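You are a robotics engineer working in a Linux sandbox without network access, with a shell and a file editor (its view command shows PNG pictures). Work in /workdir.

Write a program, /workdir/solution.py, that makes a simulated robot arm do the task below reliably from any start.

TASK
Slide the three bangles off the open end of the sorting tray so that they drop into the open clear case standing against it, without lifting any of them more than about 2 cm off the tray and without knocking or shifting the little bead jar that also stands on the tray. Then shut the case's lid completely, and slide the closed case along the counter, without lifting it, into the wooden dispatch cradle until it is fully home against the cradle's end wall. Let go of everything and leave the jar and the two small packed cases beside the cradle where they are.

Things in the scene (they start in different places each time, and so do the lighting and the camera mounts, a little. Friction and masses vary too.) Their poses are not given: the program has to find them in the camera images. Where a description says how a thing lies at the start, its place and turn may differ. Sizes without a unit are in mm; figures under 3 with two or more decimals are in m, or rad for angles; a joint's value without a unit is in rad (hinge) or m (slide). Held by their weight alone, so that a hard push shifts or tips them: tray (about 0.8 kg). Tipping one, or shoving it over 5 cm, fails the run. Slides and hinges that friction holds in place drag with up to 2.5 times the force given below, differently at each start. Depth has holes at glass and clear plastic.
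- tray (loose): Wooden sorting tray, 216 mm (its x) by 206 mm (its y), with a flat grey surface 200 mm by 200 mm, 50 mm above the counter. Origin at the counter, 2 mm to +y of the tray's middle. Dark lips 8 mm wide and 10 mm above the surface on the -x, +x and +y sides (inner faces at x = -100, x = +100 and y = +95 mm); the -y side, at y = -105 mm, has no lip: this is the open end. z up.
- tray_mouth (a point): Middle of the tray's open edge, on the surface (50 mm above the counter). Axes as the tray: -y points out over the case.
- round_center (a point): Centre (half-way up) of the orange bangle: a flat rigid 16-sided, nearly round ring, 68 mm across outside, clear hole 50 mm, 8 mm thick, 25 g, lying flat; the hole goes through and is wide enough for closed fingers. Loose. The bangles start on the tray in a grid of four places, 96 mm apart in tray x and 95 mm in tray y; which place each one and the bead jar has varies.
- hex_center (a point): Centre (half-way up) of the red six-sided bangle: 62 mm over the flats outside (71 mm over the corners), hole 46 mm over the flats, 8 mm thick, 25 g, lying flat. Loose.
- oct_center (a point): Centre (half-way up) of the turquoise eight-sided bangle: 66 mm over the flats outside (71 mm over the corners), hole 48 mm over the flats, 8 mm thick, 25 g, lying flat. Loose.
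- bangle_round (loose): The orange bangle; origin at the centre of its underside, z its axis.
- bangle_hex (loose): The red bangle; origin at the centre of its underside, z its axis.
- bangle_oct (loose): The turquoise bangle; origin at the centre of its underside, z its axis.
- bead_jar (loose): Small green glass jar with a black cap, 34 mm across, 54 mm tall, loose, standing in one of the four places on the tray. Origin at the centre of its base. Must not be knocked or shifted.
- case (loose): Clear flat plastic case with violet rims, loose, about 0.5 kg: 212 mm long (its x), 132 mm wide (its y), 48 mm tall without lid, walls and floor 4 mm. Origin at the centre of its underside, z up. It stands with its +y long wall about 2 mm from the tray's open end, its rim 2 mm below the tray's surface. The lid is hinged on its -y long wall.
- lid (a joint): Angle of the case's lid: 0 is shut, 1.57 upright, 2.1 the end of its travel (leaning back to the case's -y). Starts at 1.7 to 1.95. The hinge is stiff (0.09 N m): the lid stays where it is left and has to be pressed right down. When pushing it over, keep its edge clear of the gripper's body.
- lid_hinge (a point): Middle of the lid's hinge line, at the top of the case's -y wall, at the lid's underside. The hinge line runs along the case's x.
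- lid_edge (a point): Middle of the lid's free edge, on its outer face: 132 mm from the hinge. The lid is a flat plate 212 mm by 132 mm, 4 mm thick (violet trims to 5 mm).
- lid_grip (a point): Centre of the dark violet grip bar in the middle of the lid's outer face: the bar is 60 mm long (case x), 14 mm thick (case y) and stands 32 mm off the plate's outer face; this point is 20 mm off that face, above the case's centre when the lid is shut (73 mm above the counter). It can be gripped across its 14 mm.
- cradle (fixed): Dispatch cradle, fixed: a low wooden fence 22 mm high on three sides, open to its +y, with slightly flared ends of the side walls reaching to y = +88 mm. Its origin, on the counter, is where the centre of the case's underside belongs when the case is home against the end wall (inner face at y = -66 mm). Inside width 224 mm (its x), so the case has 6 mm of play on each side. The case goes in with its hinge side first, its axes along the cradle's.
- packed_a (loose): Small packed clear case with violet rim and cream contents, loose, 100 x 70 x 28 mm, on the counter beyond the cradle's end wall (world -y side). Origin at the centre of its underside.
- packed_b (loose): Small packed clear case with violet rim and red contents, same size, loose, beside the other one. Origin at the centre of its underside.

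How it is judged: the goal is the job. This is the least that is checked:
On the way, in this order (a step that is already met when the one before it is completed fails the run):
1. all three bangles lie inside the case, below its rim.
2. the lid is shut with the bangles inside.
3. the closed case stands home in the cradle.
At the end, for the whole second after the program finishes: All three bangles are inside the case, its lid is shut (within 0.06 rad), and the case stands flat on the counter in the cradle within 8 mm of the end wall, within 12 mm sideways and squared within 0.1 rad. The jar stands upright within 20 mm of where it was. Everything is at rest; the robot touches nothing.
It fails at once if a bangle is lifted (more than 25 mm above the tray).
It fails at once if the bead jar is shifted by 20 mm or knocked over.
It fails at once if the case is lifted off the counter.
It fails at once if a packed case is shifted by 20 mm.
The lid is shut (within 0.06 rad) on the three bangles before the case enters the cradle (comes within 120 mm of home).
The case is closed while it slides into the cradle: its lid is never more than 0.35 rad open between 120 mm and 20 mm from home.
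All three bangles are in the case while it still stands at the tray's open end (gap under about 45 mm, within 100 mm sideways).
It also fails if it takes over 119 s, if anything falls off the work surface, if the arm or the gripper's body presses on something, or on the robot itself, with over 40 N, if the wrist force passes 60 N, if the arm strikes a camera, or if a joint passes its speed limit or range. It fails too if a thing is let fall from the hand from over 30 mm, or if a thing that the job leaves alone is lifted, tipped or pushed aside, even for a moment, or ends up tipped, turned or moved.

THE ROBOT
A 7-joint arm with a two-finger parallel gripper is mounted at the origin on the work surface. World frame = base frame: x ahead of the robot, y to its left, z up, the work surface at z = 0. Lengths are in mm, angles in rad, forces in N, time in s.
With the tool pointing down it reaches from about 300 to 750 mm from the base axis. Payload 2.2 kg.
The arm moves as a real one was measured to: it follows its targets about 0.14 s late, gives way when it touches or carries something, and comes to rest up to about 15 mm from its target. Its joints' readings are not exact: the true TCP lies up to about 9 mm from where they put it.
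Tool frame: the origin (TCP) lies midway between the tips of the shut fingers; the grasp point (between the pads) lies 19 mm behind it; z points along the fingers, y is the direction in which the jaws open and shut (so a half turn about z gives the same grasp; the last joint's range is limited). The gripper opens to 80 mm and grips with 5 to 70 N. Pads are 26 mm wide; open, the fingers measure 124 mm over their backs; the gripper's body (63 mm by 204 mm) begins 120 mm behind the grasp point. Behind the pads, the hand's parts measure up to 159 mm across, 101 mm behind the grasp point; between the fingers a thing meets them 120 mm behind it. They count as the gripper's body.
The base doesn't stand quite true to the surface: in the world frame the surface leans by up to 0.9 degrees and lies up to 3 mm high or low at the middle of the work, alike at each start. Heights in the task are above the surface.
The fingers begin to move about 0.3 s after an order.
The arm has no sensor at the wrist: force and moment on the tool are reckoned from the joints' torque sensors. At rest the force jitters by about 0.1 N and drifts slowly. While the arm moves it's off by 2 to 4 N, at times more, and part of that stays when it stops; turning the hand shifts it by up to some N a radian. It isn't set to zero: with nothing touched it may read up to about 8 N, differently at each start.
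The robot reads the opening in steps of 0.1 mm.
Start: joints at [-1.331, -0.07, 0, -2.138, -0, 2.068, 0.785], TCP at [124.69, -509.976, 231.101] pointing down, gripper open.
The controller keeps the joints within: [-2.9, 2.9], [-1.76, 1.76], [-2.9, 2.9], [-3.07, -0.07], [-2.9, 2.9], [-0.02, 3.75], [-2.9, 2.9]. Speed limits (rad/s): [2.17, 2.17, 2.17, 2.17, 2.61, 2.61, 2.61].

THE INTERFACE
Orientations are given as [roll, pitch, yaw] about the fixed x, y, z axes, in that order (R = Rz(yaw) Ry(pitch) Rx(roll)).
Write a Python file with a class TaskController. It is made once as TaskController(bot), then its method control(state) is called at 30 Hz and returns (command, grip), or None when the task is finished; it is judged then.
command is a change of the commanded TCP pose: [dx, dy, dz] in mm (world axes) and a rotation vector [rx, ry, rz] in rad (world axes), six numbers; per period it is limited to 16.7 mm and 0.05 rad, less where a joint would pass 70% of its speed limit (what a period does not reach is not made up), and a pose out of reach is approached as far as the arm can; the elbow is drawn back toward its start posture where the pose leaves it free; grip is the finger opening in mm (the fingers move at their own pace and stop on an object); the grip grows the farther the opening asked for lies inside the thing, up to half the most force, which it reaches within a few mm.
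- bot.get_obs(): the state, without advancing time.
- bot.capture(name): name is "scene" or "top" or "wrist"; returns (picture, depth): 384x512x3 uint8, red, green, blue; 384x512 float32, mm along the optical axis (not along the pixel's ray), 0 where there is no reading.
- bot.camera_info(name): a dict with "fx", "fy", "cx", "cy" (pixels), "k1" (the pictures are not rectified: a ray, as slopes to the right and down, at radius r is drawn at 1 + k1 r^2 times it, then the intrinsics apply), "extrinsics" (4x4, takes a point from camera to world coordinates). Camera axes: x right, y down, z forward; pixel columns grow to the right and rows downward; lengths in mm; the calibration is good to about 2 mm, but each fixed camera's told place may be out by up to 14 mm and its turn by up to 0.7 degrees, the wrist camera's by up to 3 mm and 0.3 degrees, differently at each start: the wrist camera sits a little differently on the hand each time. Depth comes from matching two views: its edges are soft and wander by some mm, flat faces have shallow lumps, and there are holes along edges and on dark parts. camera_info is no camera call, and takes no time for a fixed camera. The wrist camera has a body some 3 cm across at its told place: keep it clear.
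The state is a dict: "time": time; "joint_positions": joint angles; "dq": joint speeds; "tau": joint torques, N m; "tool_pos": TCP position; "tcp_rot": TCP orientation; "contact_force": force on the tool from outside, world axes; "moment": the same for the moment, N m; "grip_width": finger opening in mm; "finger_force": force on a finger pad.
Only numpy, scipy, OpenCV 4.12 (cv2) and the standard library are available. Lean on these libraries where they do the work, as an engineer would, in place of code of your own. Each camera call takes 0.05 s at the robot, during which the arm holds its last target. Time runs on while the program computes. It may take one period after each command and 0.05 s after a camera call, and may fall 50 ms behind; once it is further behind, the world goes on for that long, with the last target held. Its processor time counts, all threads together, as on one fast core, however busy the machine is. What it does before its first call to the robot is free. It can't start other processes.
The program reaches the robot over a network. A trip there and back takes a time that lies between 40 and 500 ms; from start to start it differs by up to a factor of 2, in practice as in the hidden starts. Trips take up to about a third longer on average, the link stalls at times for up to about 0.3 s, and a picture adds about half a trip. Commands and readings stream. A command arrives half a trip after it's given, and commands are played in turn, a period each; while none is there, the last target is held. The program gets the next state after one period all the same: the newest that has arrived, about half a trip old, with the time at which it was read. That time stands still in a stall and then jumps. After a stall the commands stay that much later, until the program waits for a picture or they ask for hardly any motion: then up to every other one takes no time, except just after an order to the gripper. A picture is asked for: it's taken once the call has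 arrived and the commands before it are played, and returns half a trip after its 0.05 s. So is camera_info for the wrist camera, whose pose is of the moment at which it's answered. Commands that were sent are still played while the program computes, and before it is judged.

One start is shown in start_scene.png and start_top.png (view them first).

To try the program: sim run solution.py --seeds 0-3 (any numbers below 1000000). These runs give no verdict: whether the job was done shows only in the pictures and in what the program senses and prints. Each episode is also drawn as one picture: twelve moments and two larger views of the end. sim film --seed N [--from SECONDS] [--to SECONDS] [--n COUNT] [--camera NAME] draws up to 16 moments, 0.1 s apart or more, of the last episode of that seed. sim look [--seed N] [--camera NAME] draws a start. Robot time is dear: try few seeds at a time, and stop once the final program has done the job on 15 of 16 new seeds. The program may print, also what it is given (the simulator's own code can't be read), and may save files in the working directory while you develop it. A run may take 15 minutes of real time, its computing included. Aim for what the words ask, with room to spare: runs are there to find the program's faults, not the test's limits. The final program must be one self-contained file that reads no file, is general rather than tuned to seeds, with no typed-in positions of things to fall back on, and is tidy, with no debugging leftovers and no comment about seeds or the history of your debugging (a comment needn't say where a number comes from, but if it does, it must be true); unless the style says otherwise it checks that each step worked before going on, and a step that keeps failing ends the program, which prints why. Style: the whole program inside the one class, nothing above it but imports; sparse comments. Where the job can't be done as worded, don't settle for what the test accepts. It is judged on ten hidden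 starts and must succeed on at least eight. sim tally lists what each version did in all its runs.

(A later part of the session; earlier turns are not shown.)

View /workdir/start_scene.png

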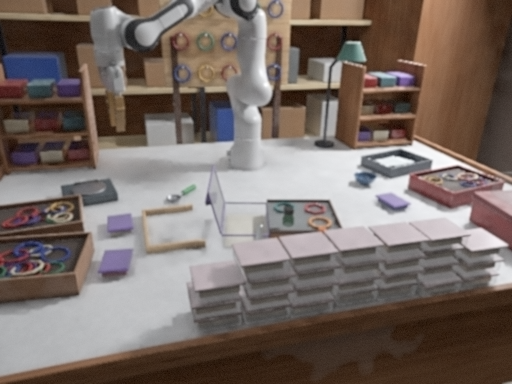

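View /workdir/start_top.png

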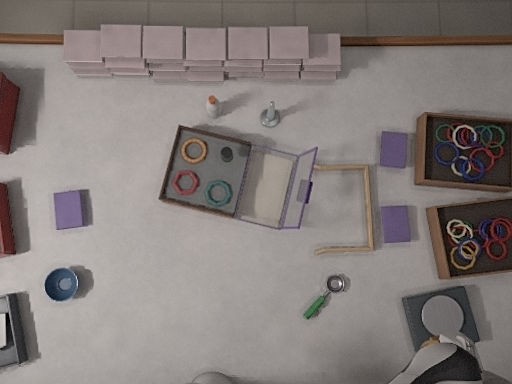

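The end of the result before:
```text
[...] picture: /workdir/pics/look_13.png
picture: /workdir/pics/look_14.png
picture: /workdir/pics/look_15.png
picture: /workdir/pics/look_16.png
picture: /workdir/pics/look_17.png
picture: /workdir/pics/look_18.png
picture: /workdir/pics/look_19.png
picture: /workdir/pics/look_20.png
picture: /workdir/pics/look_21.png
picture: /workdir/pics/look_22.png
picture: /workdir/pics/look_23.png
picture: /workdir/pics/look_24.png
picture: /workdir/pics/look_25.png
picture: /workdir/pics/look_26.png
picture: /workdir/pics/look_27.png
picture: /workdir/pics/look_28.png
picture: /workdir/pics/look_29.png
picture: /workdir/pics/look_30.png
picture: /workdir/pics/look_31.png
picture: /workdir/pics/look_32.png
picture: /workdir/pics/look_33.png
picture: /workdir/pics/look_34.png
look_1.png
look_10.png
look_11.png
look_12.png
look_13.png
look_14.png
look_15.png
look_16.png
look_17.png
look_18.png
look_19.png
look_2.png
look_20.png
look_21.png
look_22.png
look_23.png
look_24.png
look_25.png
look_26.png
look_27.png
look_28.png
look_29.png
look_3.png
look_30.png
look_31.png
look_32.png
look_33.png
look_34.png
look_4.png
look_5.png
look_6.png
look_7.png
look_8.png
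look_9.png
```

```bash
cd /workdir; python3 -c "
import cv2,numpy as np
I=[cv2.imread(f'pics/look_{i}.png')[60:340,70:470] for i in range(11,35)]
for k,i in enumerate(I): cv2.putText(i,str(k+6),(5,20),0,.7,(0,255,255),2)
cv2.imwrite('m.png',np.vstack([np.hstack(I[k:k+4]) for k in range(0,24,4)]))
J=[cv2.imread(f'pics/look_{i}.png') for i in range(7,11)];print([j.shape for j in J])
J=[cv2.resize(j,(896,672),interpolation=cv2.INTER_CUBIC) for j in J]
cv2.imwrite('m2.png',np.vstack([np.hstack(J[:2]),np.hstack(J[2:])]))"
```

View /workdir/m.png

View /workdir/m2.png

```text
[(384, 512, 3), (384, 512, 3), (384, 512, 3), (384, 512, 3)]
```

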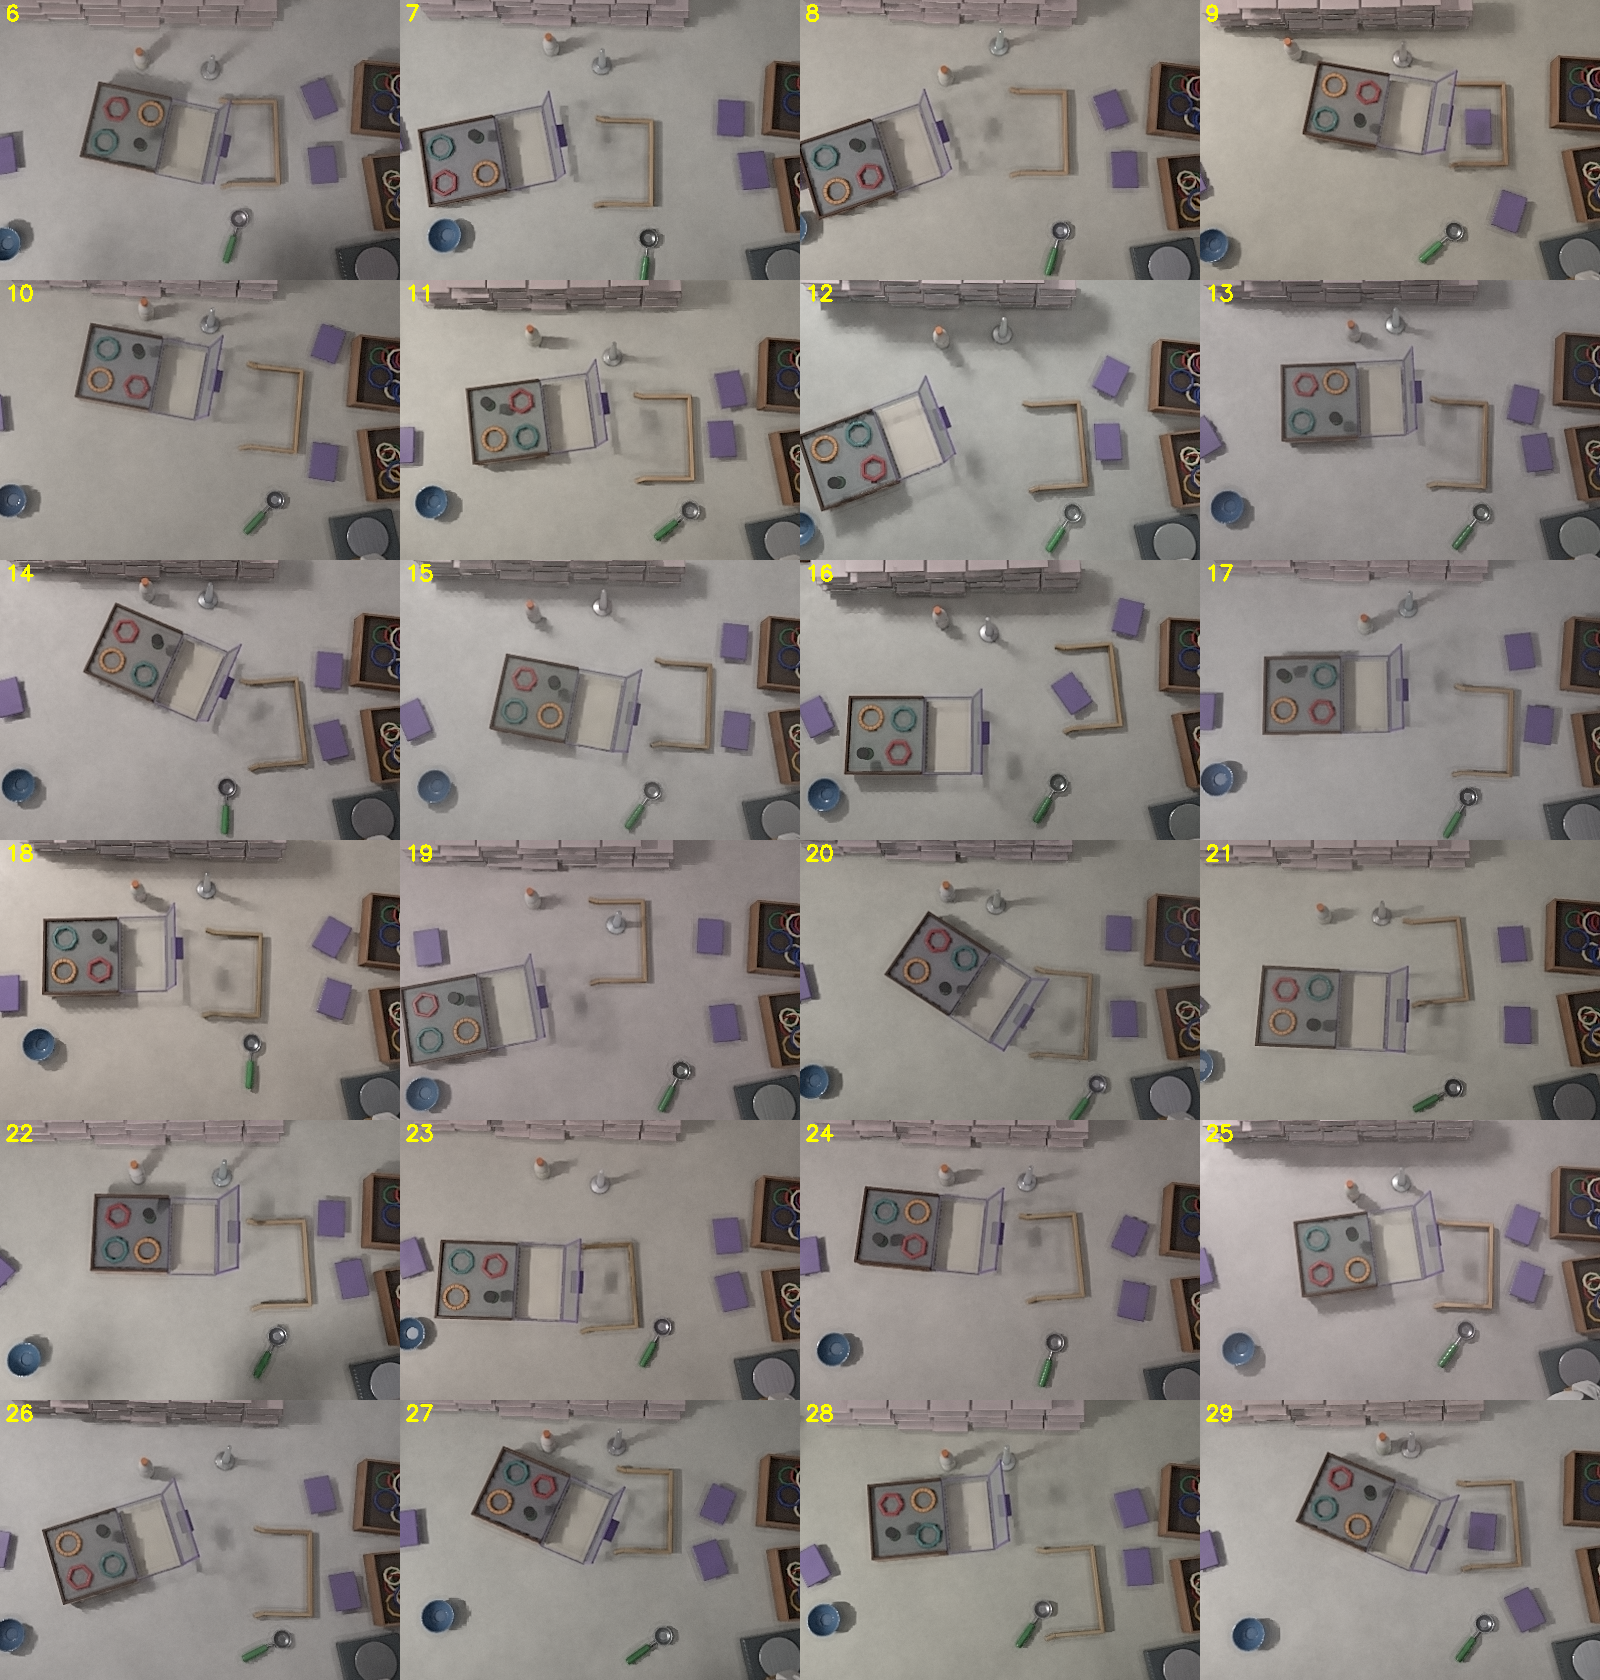

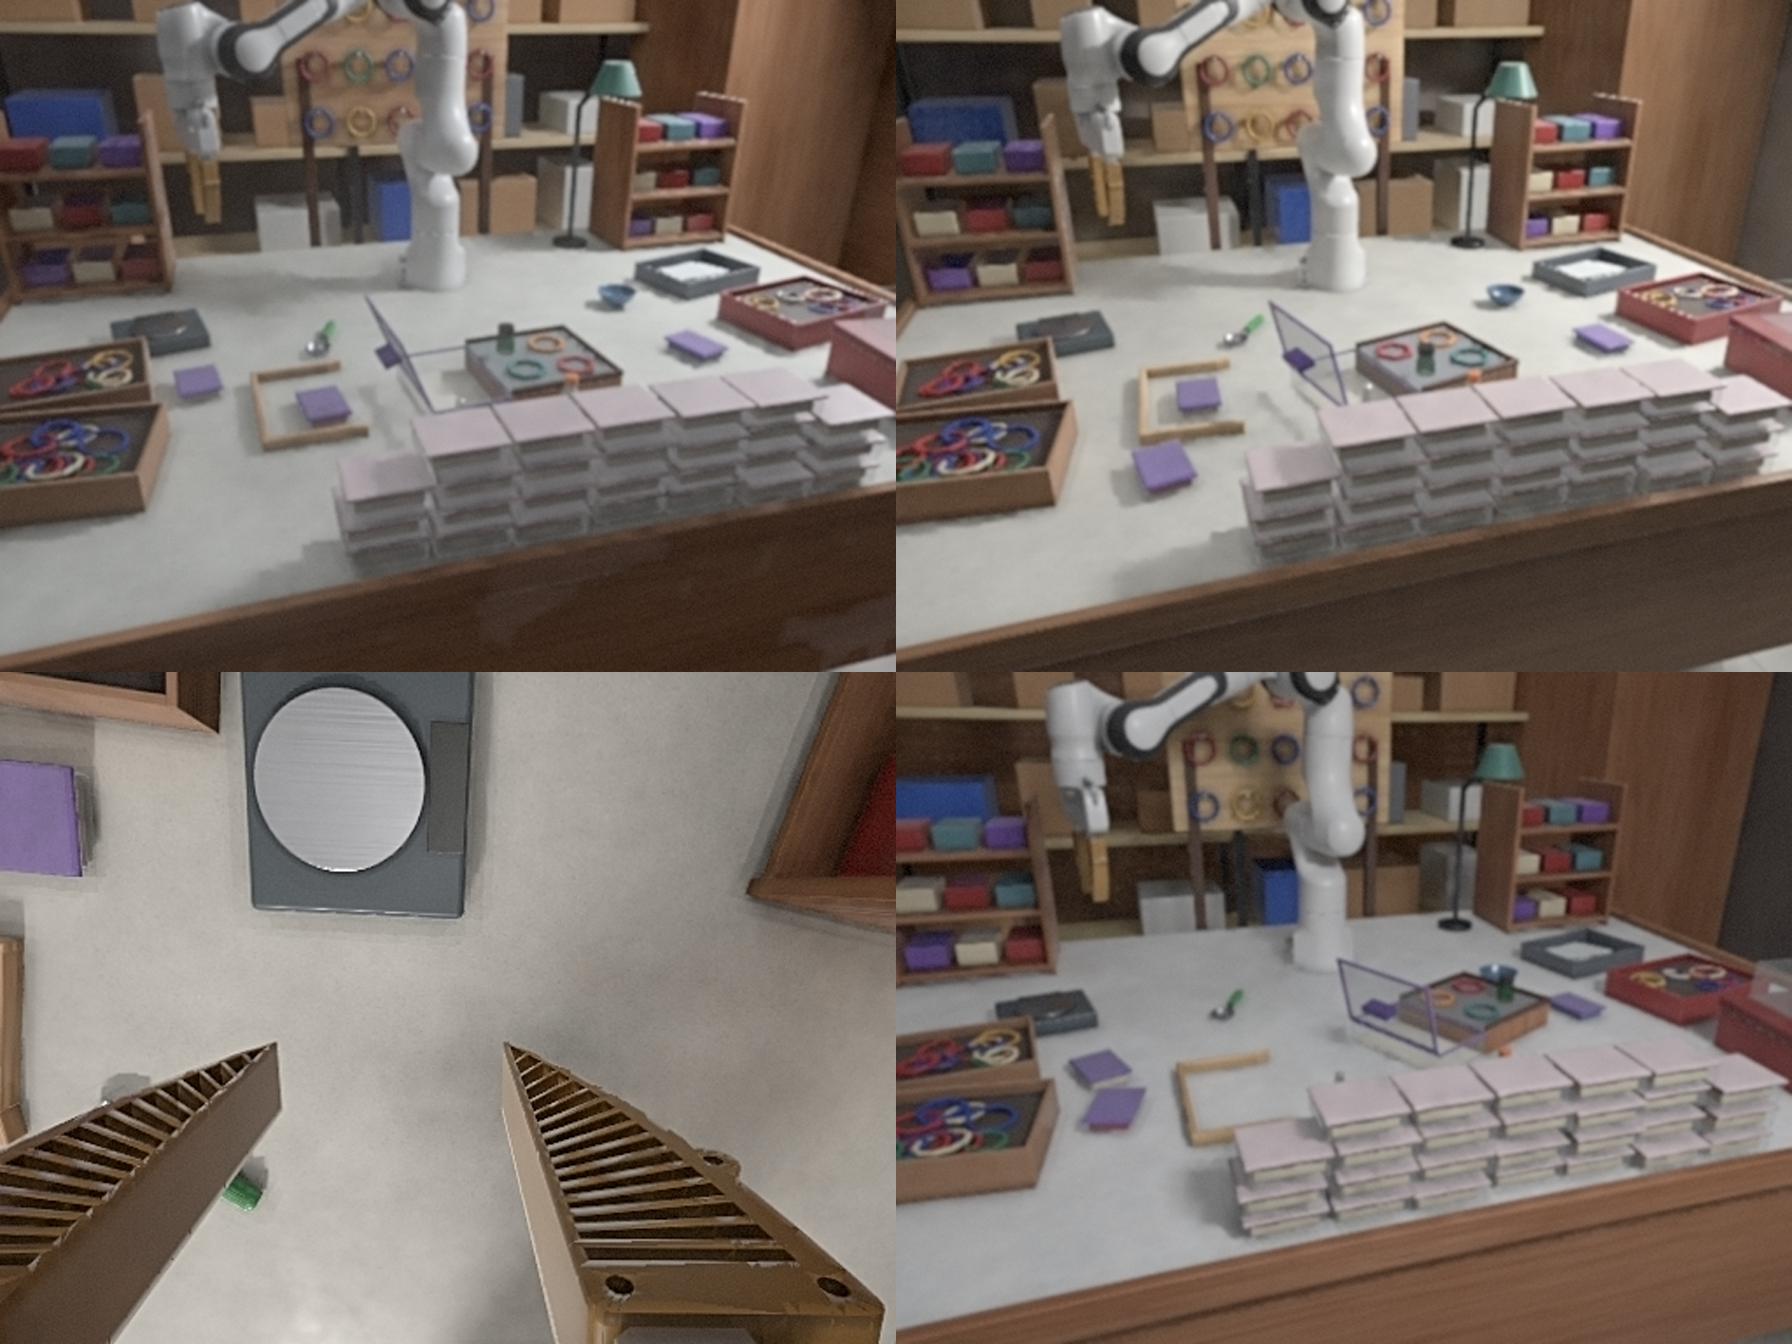

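```bash
mkdir -p /workdir/dev && cd /workdir && cat > dev/probe.py <<'E'
import numpy as np, pickle, time, os
from scipy.spatial.transform import Rotation as Rot
class TaskController:
    def __init__(s, bot):
        s.bot=bot; s.log=[]; s.caps=[]; s.g=80; s.gen=s.run(); s.s=None
    def control(s, st):
        s.s=st
        try: c=next(s.gen)
        except StopIteration:
            pickle.dump((s.log,s.caps),open('/workdir/dev/probe_%d.pkl'%len([f for f in os.listdir('/workdir/dev') if f.startswith('probe_')]),'wb')); return None
        s.log.append((dict(st),s.p.copy(),s.R.as_rotvec())); return c,s.g
    def cap(s,n):
        t=s.bot.get_obs()['time']; im,d=s.bot.capture(n); t1=s.bot.get_obs()['time']; ci=s.bot.camera_info(n); o=s.bot.get_obs()
        print(n,t,t1,o['time']); s.caps.append((n,im,d,ci,o))
    def wait(s,t):
        for _ in range(int(t*30)): yield np.zeros(6)
    def go(s,p,yaw,v=300):
        p=np.array(p,float); R=Rot.from_euler('xyz',[np.pi,0,yaw]); rv=(R*s.R.inv()).as_rotvec(); d=p-s.p
        n=int(30*max(np.linalg.norm(d)/v*1.5,np.linalg.norm(rv)/1.0*1.5,.3)); u=np.linspace(0,1,n+1); u=np.diff(u*u*(3-2*u))
        for k in u:
            s.p=s.p+k*d; s.R=Rot.from_rotvec(k*rv)*s.R; yield np.r_[k*d,k*rv]
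    def run(s):
        print(s.s); s.p=np.array(s.s['tool_pos'],float); s.R=Rot.from_euler('xyz',s.s['tcp_rot'])
        for n in('top','scene','wrist'): s.cap(n)
        s.g=0
        yield from s.go([480,-200,300],0); yield from s.wait(1); s.cap('wrist')
        yield from s.go([480,-200,200],0); yield from s.wait(1); s.cap('wrist')
        yield from s.go([480,-200,300],0)
        yield from s.go([500,100,300],1.57); yield from s.wait(1); s.cap('wrist')
        yield from s.go([500,100,210],1.57); yield from s.wait(1); s.cap('wrist')
        for p,v in(([500,0,210],60),([500,100,210],60),([500,100,230],20),([500,100,210],20),([500,-50,210],200),([560,-50,210],60),([500,-50,210],60),([500,-50,215],20),([505,-50,215],20),([505,-45,215],20)):
            yield from s.go(p,1.57,v); yield from s.wait(1.2)
        s.cap('wrist'); s.cap('top')
E
time sim run dev/probe.py --seeds 1-2
```

```text
seed 1: ran (42.61 s, 0.07 s of it while the program computed)
  peaks (forces smoothed over 0.04 s; joint_speed as a share of its limit): {'wrist_N': 2.4, 'joint_speed': 0.29}
  printed:
    {'time': 0.0, 'joint_positions': array([-1.33099891e+00, -7.08126496e-02,  4.95089419e-06, -2.13842089e+00,
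            1.51610623e-06,  2.06785982e+00,  7.84997600e-01]), 'dq': array([-2.26736888e-03,  8.70115991e-05,  2.95223595e-03,  2.30418008e-03,
            1.79256074e-03,  1.58574667e-03,  1.11671581e-03]), 'tau': array([ 5.32094286e-01, -2.78334578e+01,  5.30835382e-01,  2.24431446e+01,
            6.43101933e-01,  2.20430066e+00, -2.35625008e-02]), 'tool_pos': array([ 124.67254478, -509.89173715,  231.26953927]), 'tcp_rot': array([-3.14159167e+00, -2.51581652e-04, -1.33099229e+00]), 'contact_force': array([-0.41927989, -2.4168539 , -0.43673879]), 'moment': array([-0.02411551,  0.00169806, -0.02337906]), 'finger_force': 0.0, 'grip_width': 80.497}
    top 0.0 0.3167 0.3167
    scene 0.3167 0.8 0.8
    wrist 0.8 1.2583 1.5833
    wrist 4.9333 5.4333 5.7
    wrist 7.1917 7.7167 7.9917
    wrist 11.8 12.2833 12.5583
    wrist 14.025 14.5083 14.7833
    wrist 39.85 40.3 40.6083
    top 40.6083 41.0917 41.0917
seed 2: ran (41.87 s, 0.06 s of it while the program computed)
  peaks (forces smoothed over 0.04 s; joint_speed as a share of its limit): {'wrist_N': 2.3, 'joint_speed': 0.28}
  printed:
    {'time': 0.0, 'joint_positions': array([-1.33099094e+00, -7.08124469e-02,  8.75907202e-06, -2.13841555e+00,
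           -4.92585081e-06,  2.06786457e+00,  7.85001546e-01]), 'dq': array([ 0.00157413,  0.00112463,  0.00170286, -0.00184156,  0.00147152,
            0.00025878,  0.00031282]), 'tau': array([ 4.39968773e-02, -2.82684954e+01,  3.31787355e-03,  2.35522765e+01,
            4.44928373e-01,  2.57967255e+00, -5.64120923e-02]), 'tool_pos': array([ 124.67794741, -509.89424684,  231.27233503]), 'tcp_rot': array([ 3.14158770e+00, -2.61470855e-04, -1.33098140e+00]), 'contact_force': array([-0.13715595,  0.28396227, -1.71189609]), 'moment': array([ 0.00893142, -0.13116078, -0.02554853]), 'finger_force': 0.0, 'grip_width': 80.497}
    top 0.0 0.3 0.3
    scene 0.3 0.6917 0.6917
    wrist 0.6917 1.125 1.3667
    wrist 4.7083 5.175 5.425
    wrist 6.8917 7.2833 7.5583
    wrist 11.3583 11.8833 12.1167
    wrist 13.55 13.9917 14.2167
    wrist 39.325 39.7083 39.975
    top 39.975 40.3833 40.3833
seed 1 drawn, picture: /workdir/pics/film_2_1.png
seed 2 drawn, picture: /workdir/pics/film_2_2.png
2 run

real	0m40.618s
user	0m0.026s
sys	0m0.006s
```

```bash
cd /workdir && cat > dev/a.py <<'E'
import pickle,numpy as np,cv2
from scipy.spatial.transform import Rotation as Rot
np.set_printoptions(precision=3,suppress=True,linewidth=170)
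rows=[]
for f in (0,1):
    log,caps=pickle.load(open(f'dev/probe_{f}.pkl','rb'))
    for n,im,d,ci,o in caps:
        E=np.array(ci['extrinsics'])
        if n=='wrist':
            T=np.eye(4);T[:3,:3]=Rot.from_euler('xyz',o['tcp_rot']).as_matrix();T[:3,3]=o['tool_pos']
            X=np.linalg.inv(T)@E; print(n,X[:3,3],Rot.from_matrix(X[:3,:3]).as_euler('xyz'),o['tool_pos'],o['tcp_rot'],o['contact_force'],o['grip_width'])
        else: print(n,{k:v for k,v in ci.items() if k!='extrinsics'},E[:3,3],E[:3,2])
    print({k:v for k,v in caps[2][3].items()},X)
    sel=[caps[i] for i in (0,3,5,6)]
    rows.append(np.hstack([c[1][...,::-1] for c in sel]))
    rows.append(np.hstack([cv2.applyColorMap(np.clip((c[2]-np.median(c[2][c[2]>0]))*1.2+160,0,255).astype(np.uint8),cv2.COLORMAP_TURBO)*(c[2]>0)[...,None] for c in sel]).astype(np.uint8))
    if f==0:
        for st,p,rv in log[400::6]:
            e=(Rot.from_euler('xyz',st['tcp_rot'])*Rot.from_rotvec(rv).inv()).as_rotvec()
            print('%.2f'%st['time'],p.round(1),(st['tool_pos']-p).round(1),e,st['contact_force'].round(1))
cv2.imwrite('m.png',np.vstack(rows))
E
python3 dev/a.py
```

View /workdir/m.png

```text
top {'fx': 445.8602534954905, 'fy': 445.8602534954905, 'cx': 258.1632132842012, 'cy': 194.10222188575068, 'k1': 0.049022995358768306} [ 344.873 -115.864 1271.574] [ 0.162  0.014 -0.987]
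scene {'fx': 423.1398315232625, 'fy': 423.1398315232625, 'cx': 258.7623315277249, 'cy': 186.8835200201615, 'k1': 0.050770492299041105} [1681.213 -468.92   582.456] [-0.887  0.283 -0.365]
wrist [  67.482   21.401 -184.57 ] [-0.232 -0.001  1.571] [ 124.674 -509.886  231.265] [-3.142 -0.    -1.331] [-0.576 -2.289 -0.175] 80.497
wrist [  67.477   21.404 -184.562] [-0.232 -0.001  1.571] [ 478.1   -195.876  296.639] [-3.135 -0.012 -0.012] [1.262 5.295 1.101] 0.505
wrist [  67.479   21.398 -184.56 ] [-0.232 -0.001  1.571] [ 480.705 -196.713  192.936] [-3.121  0.006  0.   ] [3.234 5.131 0.625] 0.505
wrist [  67.485   21.396 -184.56 ] [-0.232 -0.001  1.571] [493.966  98.243 296.687] [-3.138  0.001  1.557] [-5.381  6.59  -0.024] 0.505
wrist [  67.478   21.398 -184.559] [-0.232 -0.001  1.571] [499.615 102.272 202.402] [-3.124 -0.011  1.56 ] [-5.396  9.747 -1.16 ] 0.505
wrist [  67.483   21.398 -184.566] [-0.232 -0.001  1.571] [506.714 -43.472 208.928] [-3.132  0.001  1.567] [-5.634  9.544  0.52 ] 0.505
top {'fx': 445.8602534954905, 'fy': 445.8602534954905, 'cx': 258.1632132842012, 'cy': 194.10222188575068, 'k1': 0.049022995358768306} [ 344.873 -115.864 1271.574] [ 0.162  0.014 -0.987]
{'fx': 308.4586361850235, 'fy': 308.4586361850235, 'cx': 257.4132668807763, 'cy': 190.50815462560072, 'k1': 0.026709069568709762, 'extrinsics': array([[  -0.971,   -0.231,   -0.053,  119.902],
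       [  -0.238,    0.945,    0.223, -580.478],
       [  -0.001,    0.229,   -0.973,  415.851],
       [   0.   ,    0.   ,    0.   ,    1.   ]])} [[   0.      -0.973   -0.23    67.483]
 [   1.       0.      -0.001   21.398]
 [   0.001   -0.23     0.973 -184.566]
 [   0.       0.       0.       1.   ]]
18.02 [500.   0. 210.] [ 7.   6.5 -5.7] [ 0.011  0.012 -0.015] [-6.2 10.7 -0.4]
18.20 [500.   0. 210.] [ 7.   6.2 -5.7] [ 0.011  0.012 -0.015] [-5.7  9.7  0.1]
18.40 [500.   0. 210.] [ 7.   5.8 -5.7] [ 0.011  0.012 -0.015] [-6.   9.4  0.4]
18.61 [500.    1.3 210. ] [ 7.   4.2 -5.7] [ 0.011  0.012 -0.015] [-6.2  9.3  0. ]
18.81 [500.   6. 210.] [ 7.  -0.7 -5.7] [ 0.011  0.012 -0.015] [-5.7  8.9 -0.3]
19.02 [500.   13.4 210. ] [ 7.  -8.  -5.7] [ 0.011  0.012 -0.015] [-5.8  7.8 -0. ]
19.20 [500.  23. 210.] [  7.  -15.3  -5.7] [ 0.01   0.012 -0.01 ] [-5.5  7.8  0.6]
19.42 [500.  34. 210.] [  6.9 -21.   -5.7] [0.009 0.012 0.001] [-5.2  7.6 -1.3]
19.62 [500.   45.9 210. ] [  6.7 -26.1  -5.7] [0.008 0.012 0.011] [-5.9  7.8 -0. ]
19.81 [500.   58.1 210. ] [  6.3 -29.9  -5.7] [0.006 0.012 0.013] [-6.3  7.  -0.9]
20.02 [500.   69.8 210. ] [  5.6 -31.1  -5.7] [0.004 0.012 0.012] [-5.9  7.8 -1.1]
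20.19 [500.   80.4 210. ] [  4.7 -31.4  -5.7] [0.003 0.012 0.013] [-5.7  8.1  0.8]
20.42 [500.   89.3 210. ] [  3.2 -26.9  -5.7] [0.002 0.012 0.013] [-5.   8.3 -1.6]
20.62 [500.   95.9 210. ] [  1.7 -22.7  -5.8] [0.001 0.012 0.013] [-5.7  6.6 -0.1]
20.81 [500.   99.5 210. ] [  0.3 -17.3  -5.8] [0.    0.012 0.013] [-5.4  6.9  0. ]
20.99 [500. 100. 210.] [ -0.8 -10.9  -5.8] [-0.     0.012  0.013] [-4.4  8.6 -0.2]
21.22 [500. 100. 210.] [-1.7 -5.4 -5.7] [-0.001  0.012  0.013] [-3.9  6.9 -1.1]
21.40 [500. 100. 210.] [-1.9 -3.5 -5.7] [-0.001  0.011  0.014] [-5.6  8.3 -0.1]
21.55 [500. 100. 210.] [-2.  -3.2 -5.7] [-0.001  0.011  0.014] [-5.5  8.7  0.3]
21.81 [500. 100. 210.] [-2.1 -2.8 -5.7] [-0.001  0.011  0.014] [-5.2  8.7  0.3]
22.00 [500. 100. 210.] [-2.2 -2.3 -5.7] [-0.     0.011  0.014] [-6.2  8.3 -0.3]
22.22 [500.  100.  210.3] [-2.2 -2.2 -6. ] [-0.     0.011  0.014] [-6.   8.3 -0.2]
22.42 [500.  100.  212.2] [-2.2 -2.2 -7.9] [0.    0.011 0.014] [-6.1  8.3 -0.1]
22.61 [500.  100.  215.4] [ -2.2  -2.2 -11.1] [0.    0.011 0.014] [-6.2  8.5  0.2]
22.82 [500.  100.  219.3] [ -1.9  -2.  -14.7] [0.001 0.011 0.014] [-5.8  7.9  0.3]
23.02 [500.  100.  223.4] [ -0.3  -1.7 -17.1] [0.002 0.007 0.014] [-6.8 10.2  0.5]
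23.20 [500.  100.  226.9] [  1.9  -1.2 -18.3] [0.003 0.002 0.014] [-5.1 10.  -0.3]
23.42 [500.  100.  229.3] [  3.2  -0.8 -17.4] [0.003 0.002 0.014] [-5.   8.5 -0.8]
23.57 [500. 100. 230.] [  3.7  -0.7 -15.3] [0.003 0.002 0.014] [-5.7 10.3 -0.8]
23.82 [500. 100. 230.] [  3.8  -0.6 -11.4] [0.003 0.002 0.014] [-4.6  8.1 -0.5]
24.01 [500. 100. 230.] [ 3.9 -0.6 -9.7] [0.003 0.002 0.014] [-5.3  9.1 -1.4]
24.18 [500. 100. 230.] [ 3.8 -0.6 -9.5] [0.004 0.002 0.014] [-5.8  8.6 -1.7]
24.41 [500. 100. 230.] [ 3.8 -0.5 -9.5] [0.004 0.002 0.014] [-5.9  8.7 -1.9]
24.62 [500. 100. 230.] [ 3.8 -0.5 -9.5] [0.004 0.002 0.014] [-5.8  8.7 -1.8]
24.78 [500. 100. 230.] [ 3.8 -0.5 -9.5] [0.004 0.002 0.014] [-5.9  8.9 -1.7]
25.02 [500.  100.  228.7] [ 3.8 -0.5 -8.2] [0.004 0.002 0.014] [-5.6  8.7 -1.7]
25.18 [500. 100. 226.] [ 3.8 -0.4 -5.4] [0.004 0.002 0.014] [-5.6  8.8 -1.5]
25.36 [500.  100.  222.3] [ 3.8 -0.4 -1.8] [0.004 0.002 0.013] [-5.5  9.  -1.6]
25.60 [500.  100.  218.3] [ 3.8 -0.4  2.2] [0.004 0.002 0.013] [-5.5  9.  -1.5]
25.81 [500.  100.  214.6] [ 3.8 -0.4  5.9] [0.004 0.002 0.013] [-5.5  9.1 -1.5]
26.02 [500.  100.  211.7] [ 2.3 -0.7  7.3] [0.004 0.005 0.013] [-4.8  7.6 -0.7]
26.18 [500.  100.  210.1] [ 0.6 -1.   6.5] [0.003 0.009 0.013] [-6.5  9.2 -1.6]
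26.39 [500. 100. 210.] [-0.3 -1.2  3.8] [0.003 0.009 0.013] [-5.2  8.6 -1. ]
26.59 [500. 100. 210.] [-0.7 -1.3  1.9] [0.003 0.008 0.013] [-5.7  8.1 -0.9]
26.80 [500. 100. 210.] [-0.7 -1.3  1.1] [0.004 0.009 0.013] [-5.4  7.5  0.2]
26.99 [500. 100. 210.] [-0.7 -1.2  1.2] [0.004 0.008 0.013] [-5.4  7.6 -0. ]
27.21 [500. 100. 210.] [-0.7 -1.2  1.2] [0.004 0.008 0.013] [-5.4  7.4 -0.1]
27.42 [500. 100. 210.] [-0.7 -1.2  1.2] [0.004 0.008 0.013] [-5.4  7.6 -0.2]
27.61 [500.   93.9 210. ] [-0.7  4.9  1.2] [0.004 0.008 0.013] [-5.4  7.5 -0.2]
27.79 [500.  67. 210.] [-0.7 31.8  1.2] [0.004 0.008 0.013] [-5.4  7.6 -0. ]
27.99 [500.   28.4 210. ] [-0.5 68.6  1. ] [0.004 0.009 0.009] [-5.4  9.9 -0.4]
28.21 [500.  -11.1 210. ] [ 0.6 94.3 -0.6] [ 0.006  0.012 -0.008] [-4.8 10.6 -2.4]
28.40 [500.  -40.7 210. ] [ 3.1 92.9 -2.9] [ 0.007  0.015 -0.012] [-5.   9.8 -0.5]
28.61 [500. -50. 210.] [ 4.8 57.3 -4.2] [ 0.008  0.016 -0.014] [-5.   9.5 -1.3]
28.77 [500. -50. 210.] [ 4.5 26.5 -4.3] [ 0.01   0.015 -0.016] [-4.2  7.7  0.2]
28.99 [500. -50. 210.] [ 3.2  4.9 -4.3] [ 0.011  0.014 -0.017] [-4.8  8.9  0.8]
29.20 [500. -50. 210.] [ 3.1  3.6 -4.3] [ 0.011  0.014 -0.016] [-4.  10.2 -0.3]
29.40 [500. -50. 210.] [ 3.2  4.8 -4.3] [ 0.011  0.014 -0.014] [-6.2  9.5 -0.4]
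29.59 [500. -50. 210.] [ 3.2  4.8 -4.3] [ 0.01   0.014 -0.014] [-5.3  9.2 -0. ]
29.82 [500.1 -50.  210. ] [ 3.1  4.4 -4.2] [ 0.009  0.014 -0.014] [-5.9  8.6 -0.4]
30.00 [504.1 -50.  210. ] [-0.8  4.3 -4.2] [ 0.009  0.014 -0.014] [-5.8  8.7 -0.4]
30.22 [512.6 -50.  210. ] [-9.4  4.2 -4.2] [ 0.008  0.014 -0.014] [-6.   9.1 -0.5]
30.40 [523.9 -50.  210. ] [-20.3   4.2  -4. ] [ 0.007  0.013 -0.014] [-5.6 10.1 -0.3]
30.59 [536.1 -50.  210. ] [-31.1   4.4  -3.6] [ 0.007  0.008 -0.013] [-5.3  9.9 -1.1]
30.81 [547.4 -50.  210. ] [-36.6   4.6  -1.1] [ 0.005  0.001 -0.011] [-5.9  7.9  0.8]
31.00 [555.9 -50.  210. ] [-33.9   4.   -0.4] [ 0.001 -0.004 -0.01 ] [-6.4  8.4 -0.2]
31.21 [559.9 -50.  210. ] [-24.    3.1  -1.7] [-0.002 -0.007 -0.009] [-6.6  8.9 -0.8]
31.40 [560. -50. 210.] [-12.8   2.4  -2.7] [-0.005 -0.009 -0.008] [-5.4  8.2 -0.2]
31.61 [560. -50. 210.] [-5.2  1.9 -3.2] [-0.006 -0.008 -0.007] [-8.   9.4  0.9]
31.78 [560. -50. 210.] [-2.9  1.7 -3.4] [-0.007 -0.008 -0.007] [-7.5  9.5 -1.5]
32.01 [560. -50. 210.] [-2.7  1.6 -3.2] [-0.006 -0.007 -0.007] [-7.5  9.9 -1. ]
32.22 [560. -50. 210.] [-2.7  1.7 -3.2] [-0.006 -0.007 -0.007] [-7.8  9.7 -1. ]
32.40 [560. -50. 210.] [-2.7  1.7 -3.2] [-0.006 -0.007 -0.007] [-7.8  9.7 -0.9]
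32.58 [557.9 -50.  210. ] [-0.7  1.7 -3.2] [-0.006 -0.007 -0.007] [-7.9  9.7 -0.9]
32.79 [551. -50. 210.] [ 6.3  1.7 -3.2] [-0.006 -0.007 -0.007] [-8.1  9.7 -0.7]
33.01 [540.8 -50.  210. ] [16.4  1.7 -3.2] [-0.006 -0.007 -0.007] [-8.3  9.3 -0.5]
33.20 [529. -50. 210.] [27.4  1.4 -3.5] [-0.005 -0.004 -0.008] [-7.9  9.1  0.2]
33.37 [517.4 -50.  210. ] [37.6  0.9 -4.4] [-0.005 -0.001 -0.009] [-6.   8.2  0.1]
33.62 [507.6 -50.  210. ] [37.4  0.7 -7.5] [-0.003  0.009 -0.011] [-5.4  9.  -0.8]
33.80 [501.3 -50.  210. ] [32.1  1.  -6.6] [-0.002  0.013 -0.012] [-6.2  8.8 -0.5]
34.02 [500. -50. 210.] [19.9  1.6 -5.2] [ 0.     0.016 -0.012] [-3.8  8.  -0.7]
34.22 [500. -50. 210.] [10.5  2.  -4.8] [ 0.002  0.018 -0.012] [-5.4  8.9  0.7]
34.41 [500. -50. 210.] [ 6.1  2.3 -4.7] [ 0.002  0.017 -0.012] [-6.9  8.4  0.4]
34.62 [500. -50. 210.] [ 5.4  2.4 -4.9] [ 0.002  0.017 -0.012] [-6.  8.  1.]
34.81 [500. -50. 210.] [ 5.4  2.4 -5. ] [ 0.002  0.017 -0.012] [-5.9  8.   0.7]
35.02 [500. -50. 210.] [ 5.4  2.3 -5. ] [ 0.002  0.017 -0.012] [-5.9  7.9  0.9]
35.20 [500.  -50.  210.4] [ 5.4  2.3 -5.4] [ 0.002  0.017 -0.012] [-5.9  8.2  1. ]
35.41 [500.  -50.  214.1] [ 5.4  2.3 -9.1] [ 0.001  0.017 -0.012] [-6.1  8.   0.9]
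35.59 [500. -50. 215.] [  5.4   2.3 -10. ] [ 0.001  0.017 -0.012] [-6.2  8.   0.9]
35.81 [500. -50. 215.] [ 5.6  2.2 -8.9] [ 0.001  0.015 -0.012] [-6.4  8.8  1.5]
36.01 [500. -50. 215.] [ 6.2  2.2 -6.6] [ 0.001  0.01  -0.012] [-6.4  8.6  0.6]
36.21 [500. -50. 215.] [ 6.3  2.2 -6.1] [ 0.001  0.009 -0.012] [-6.4  8.5  0.1]
36.40 [500. -50. 215.] [ 6.3  2.2 -6.1] [ 0.001  0.009 -0.012] [-6.5  8.5  0.2]
36.61 [500. -50. 215.] [ 6.3  2.2 -6.1] [ 0.001  0.009 -0.012] [-6.4  8.4  0. ]
36.82 [500.9 -50.  215. ] [ 5.4  2.1 -6.1] [ 0.001  0.009 -0.012] [-6.3  8.3 -0. ]
37.02 [504.6 -50.  215. ] [ 1.8  2.1 -6.1] [ 0.     0.009 -0.012] [-6.3  8.1  0.1]
37.15 [505. -50. 215.] [ 1.3  2.1 -6.1] [ 0.     0.009 -0.012] [-6.3  8.1  0.1]
37.39 [505. -50. 215.] [ 1.3  2.4 -6.1] [ 0.     0.009 -0.011] [-6.   8.4 -0.6]
37.60 [505. -50. 215.] [ 1.4  2.6 -6.1] [ 0.     0.009 -0.011] [-5.9  8.4 -0.4]
37.81 [505. -50. 215.] [ 1.4  2.5 -6.1] [ 0.     0.009 -0.011] [-5.8  8.4 -0.4]
38.00 [505. -50. 215.] [ 1.4  2.5 -6.1] [ 0.     0.009 -0.011] [-5.9  8.6 -0.5]
38.22 [505. -50. 215.] [ 1.4  2.5 -6.1] [ 0.     0.009 -0.011] [-5.8  8.7 -0.5]
38.40 [505.  -48.5 215. ] [ 1.4  1.  -6.1] [ 0.     0.009 -0.011] [-5.7  8.4 -0.6]
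38.61 [505.  -45.1 215. ] [ 1.4 -2.4 -6.1] [ 0.     0.009 -0.011] [-5.7  8.6 -0.6]
38.81 [505. -45. 215.] [ 1.4 -2.  -6.1] [ 0.     0.009 -0.01 ] [-5.4  8.9 -0.3]
39.00 [505. -45. 215.] [ 1.6  0.4 -6.1] [-0.     0.009 -0.005] [-5.2  7.9 -0.5]
39.21 [505. -45. 215.] [ 1.7  1.5 -6.1] [-0.001  0.009 -0.003] [-5.4  9.4  0.5]
39.40 [505. -45. 215.] [ 1.7  1.5 -6.1] [-0.001  0.009 -0.003] [-5.4  9.4  0.5]
39.62 [505. -45. 215.] [ 1.7  1.5 -6.1] [-0.001  0.009 -0.003] [-5.4  9.4  0.6]
39.81 [505. -45. 215.] [ 1.7  1.5 -6.1] [-0.001  0.009 -0.003] [-5.5  9.5  0.5]
top {'fx': 445.8602534954905, 'fy': 445.8602534954905, 'cx': 258.1632132842012, 'cy': 194.10222188575068, 'k1': 0.049022995358768306} [ 363.208 -103.367 1287.448] [ 0.161 -0.014 -0.987]
scene {'fx': 423.1398315232625, 'fy': 423.1398315232625, 'cx': 258.7623315277249, 'cy': 186.8835200201615, 'k1': 0.050770492299041105} [1690.772 -433.804  604.154] [-0.891  0.247 -0.381]
wrist [  67.473   21.398 -184.565] [-0.232 -0.001  1.571] [ 124.672 -509.895  231.272] [ 3.142 -0.    -1.331] [-0.135  0.263 -1.52 ] 80.497
wrist [  67.476   21.386 -184.565] [-0.232 -0.001  1.571] [ 478.102 -195.886  296.643] [-3.135 -0.012 -0.012] [1.333 2.566 0.018] 0.505
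wrist [  67.475   21.397 -184.569] [-0.232 -0.001  1.571] [ 480.69  -196.676  192.534] [-3.121  0.007  0.   ] [-2.092  1.971 -1.842] 0.505
wrist [  67.477   21.394 -184.561] [-0.232 -0.001  1.571] [493.949  98.25  296.689] [-3.138  0.001  1.557] [-2.757  0.201 -1.217] 0.505
wrist [  67.476   21.396 -184.564] [-0.232 -0.001  1.571] [499.59  102.268 202.472] [-3.125 -0.011  1.56 ] [-3.474  1.395 -2.265] 0.505
wrist [  67.473   21.398 -184.565] [-0.232 -0.001  1.571] [506.682 -43.458 208.918] [-3.132  0.001  1.567] [-3.878  1.614 -2.082] 0.505
top {'fx': 445.8602534954905, 'fy': 445.8602534954905, 'cx': 258.1632132842012, 'cy': 194.10222188575068, 'k1': 0.049022995358768306} [ 363.208 -103.367 1287.448] [ 0.161 -0.014 -0.987]
{'fx': 308.4586361850235, 'fy': 308.4586361850235, 'cx': 257.4132668807763, 'cy': 190.50815462560072, 'k1': 0.026709069568709762, 'extrinsics': array([[  -0.971,   -0.231,   -0.053,  119.903],
       [  -0.238,    0.945,    0.223, -580.473],
       [  -0.001,    0.229,   -0.973,  415.855],
       [   0.   ,    0.   ,    0.   ,    1.   ]])} [[   0.      -0.973   -0.23    67.473]
 [   1.       0.      -0.001   21.398]
 [   0.001   -0.23     0.973 -184.565]
 [   0.       0.       0.       1.   ]]
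```

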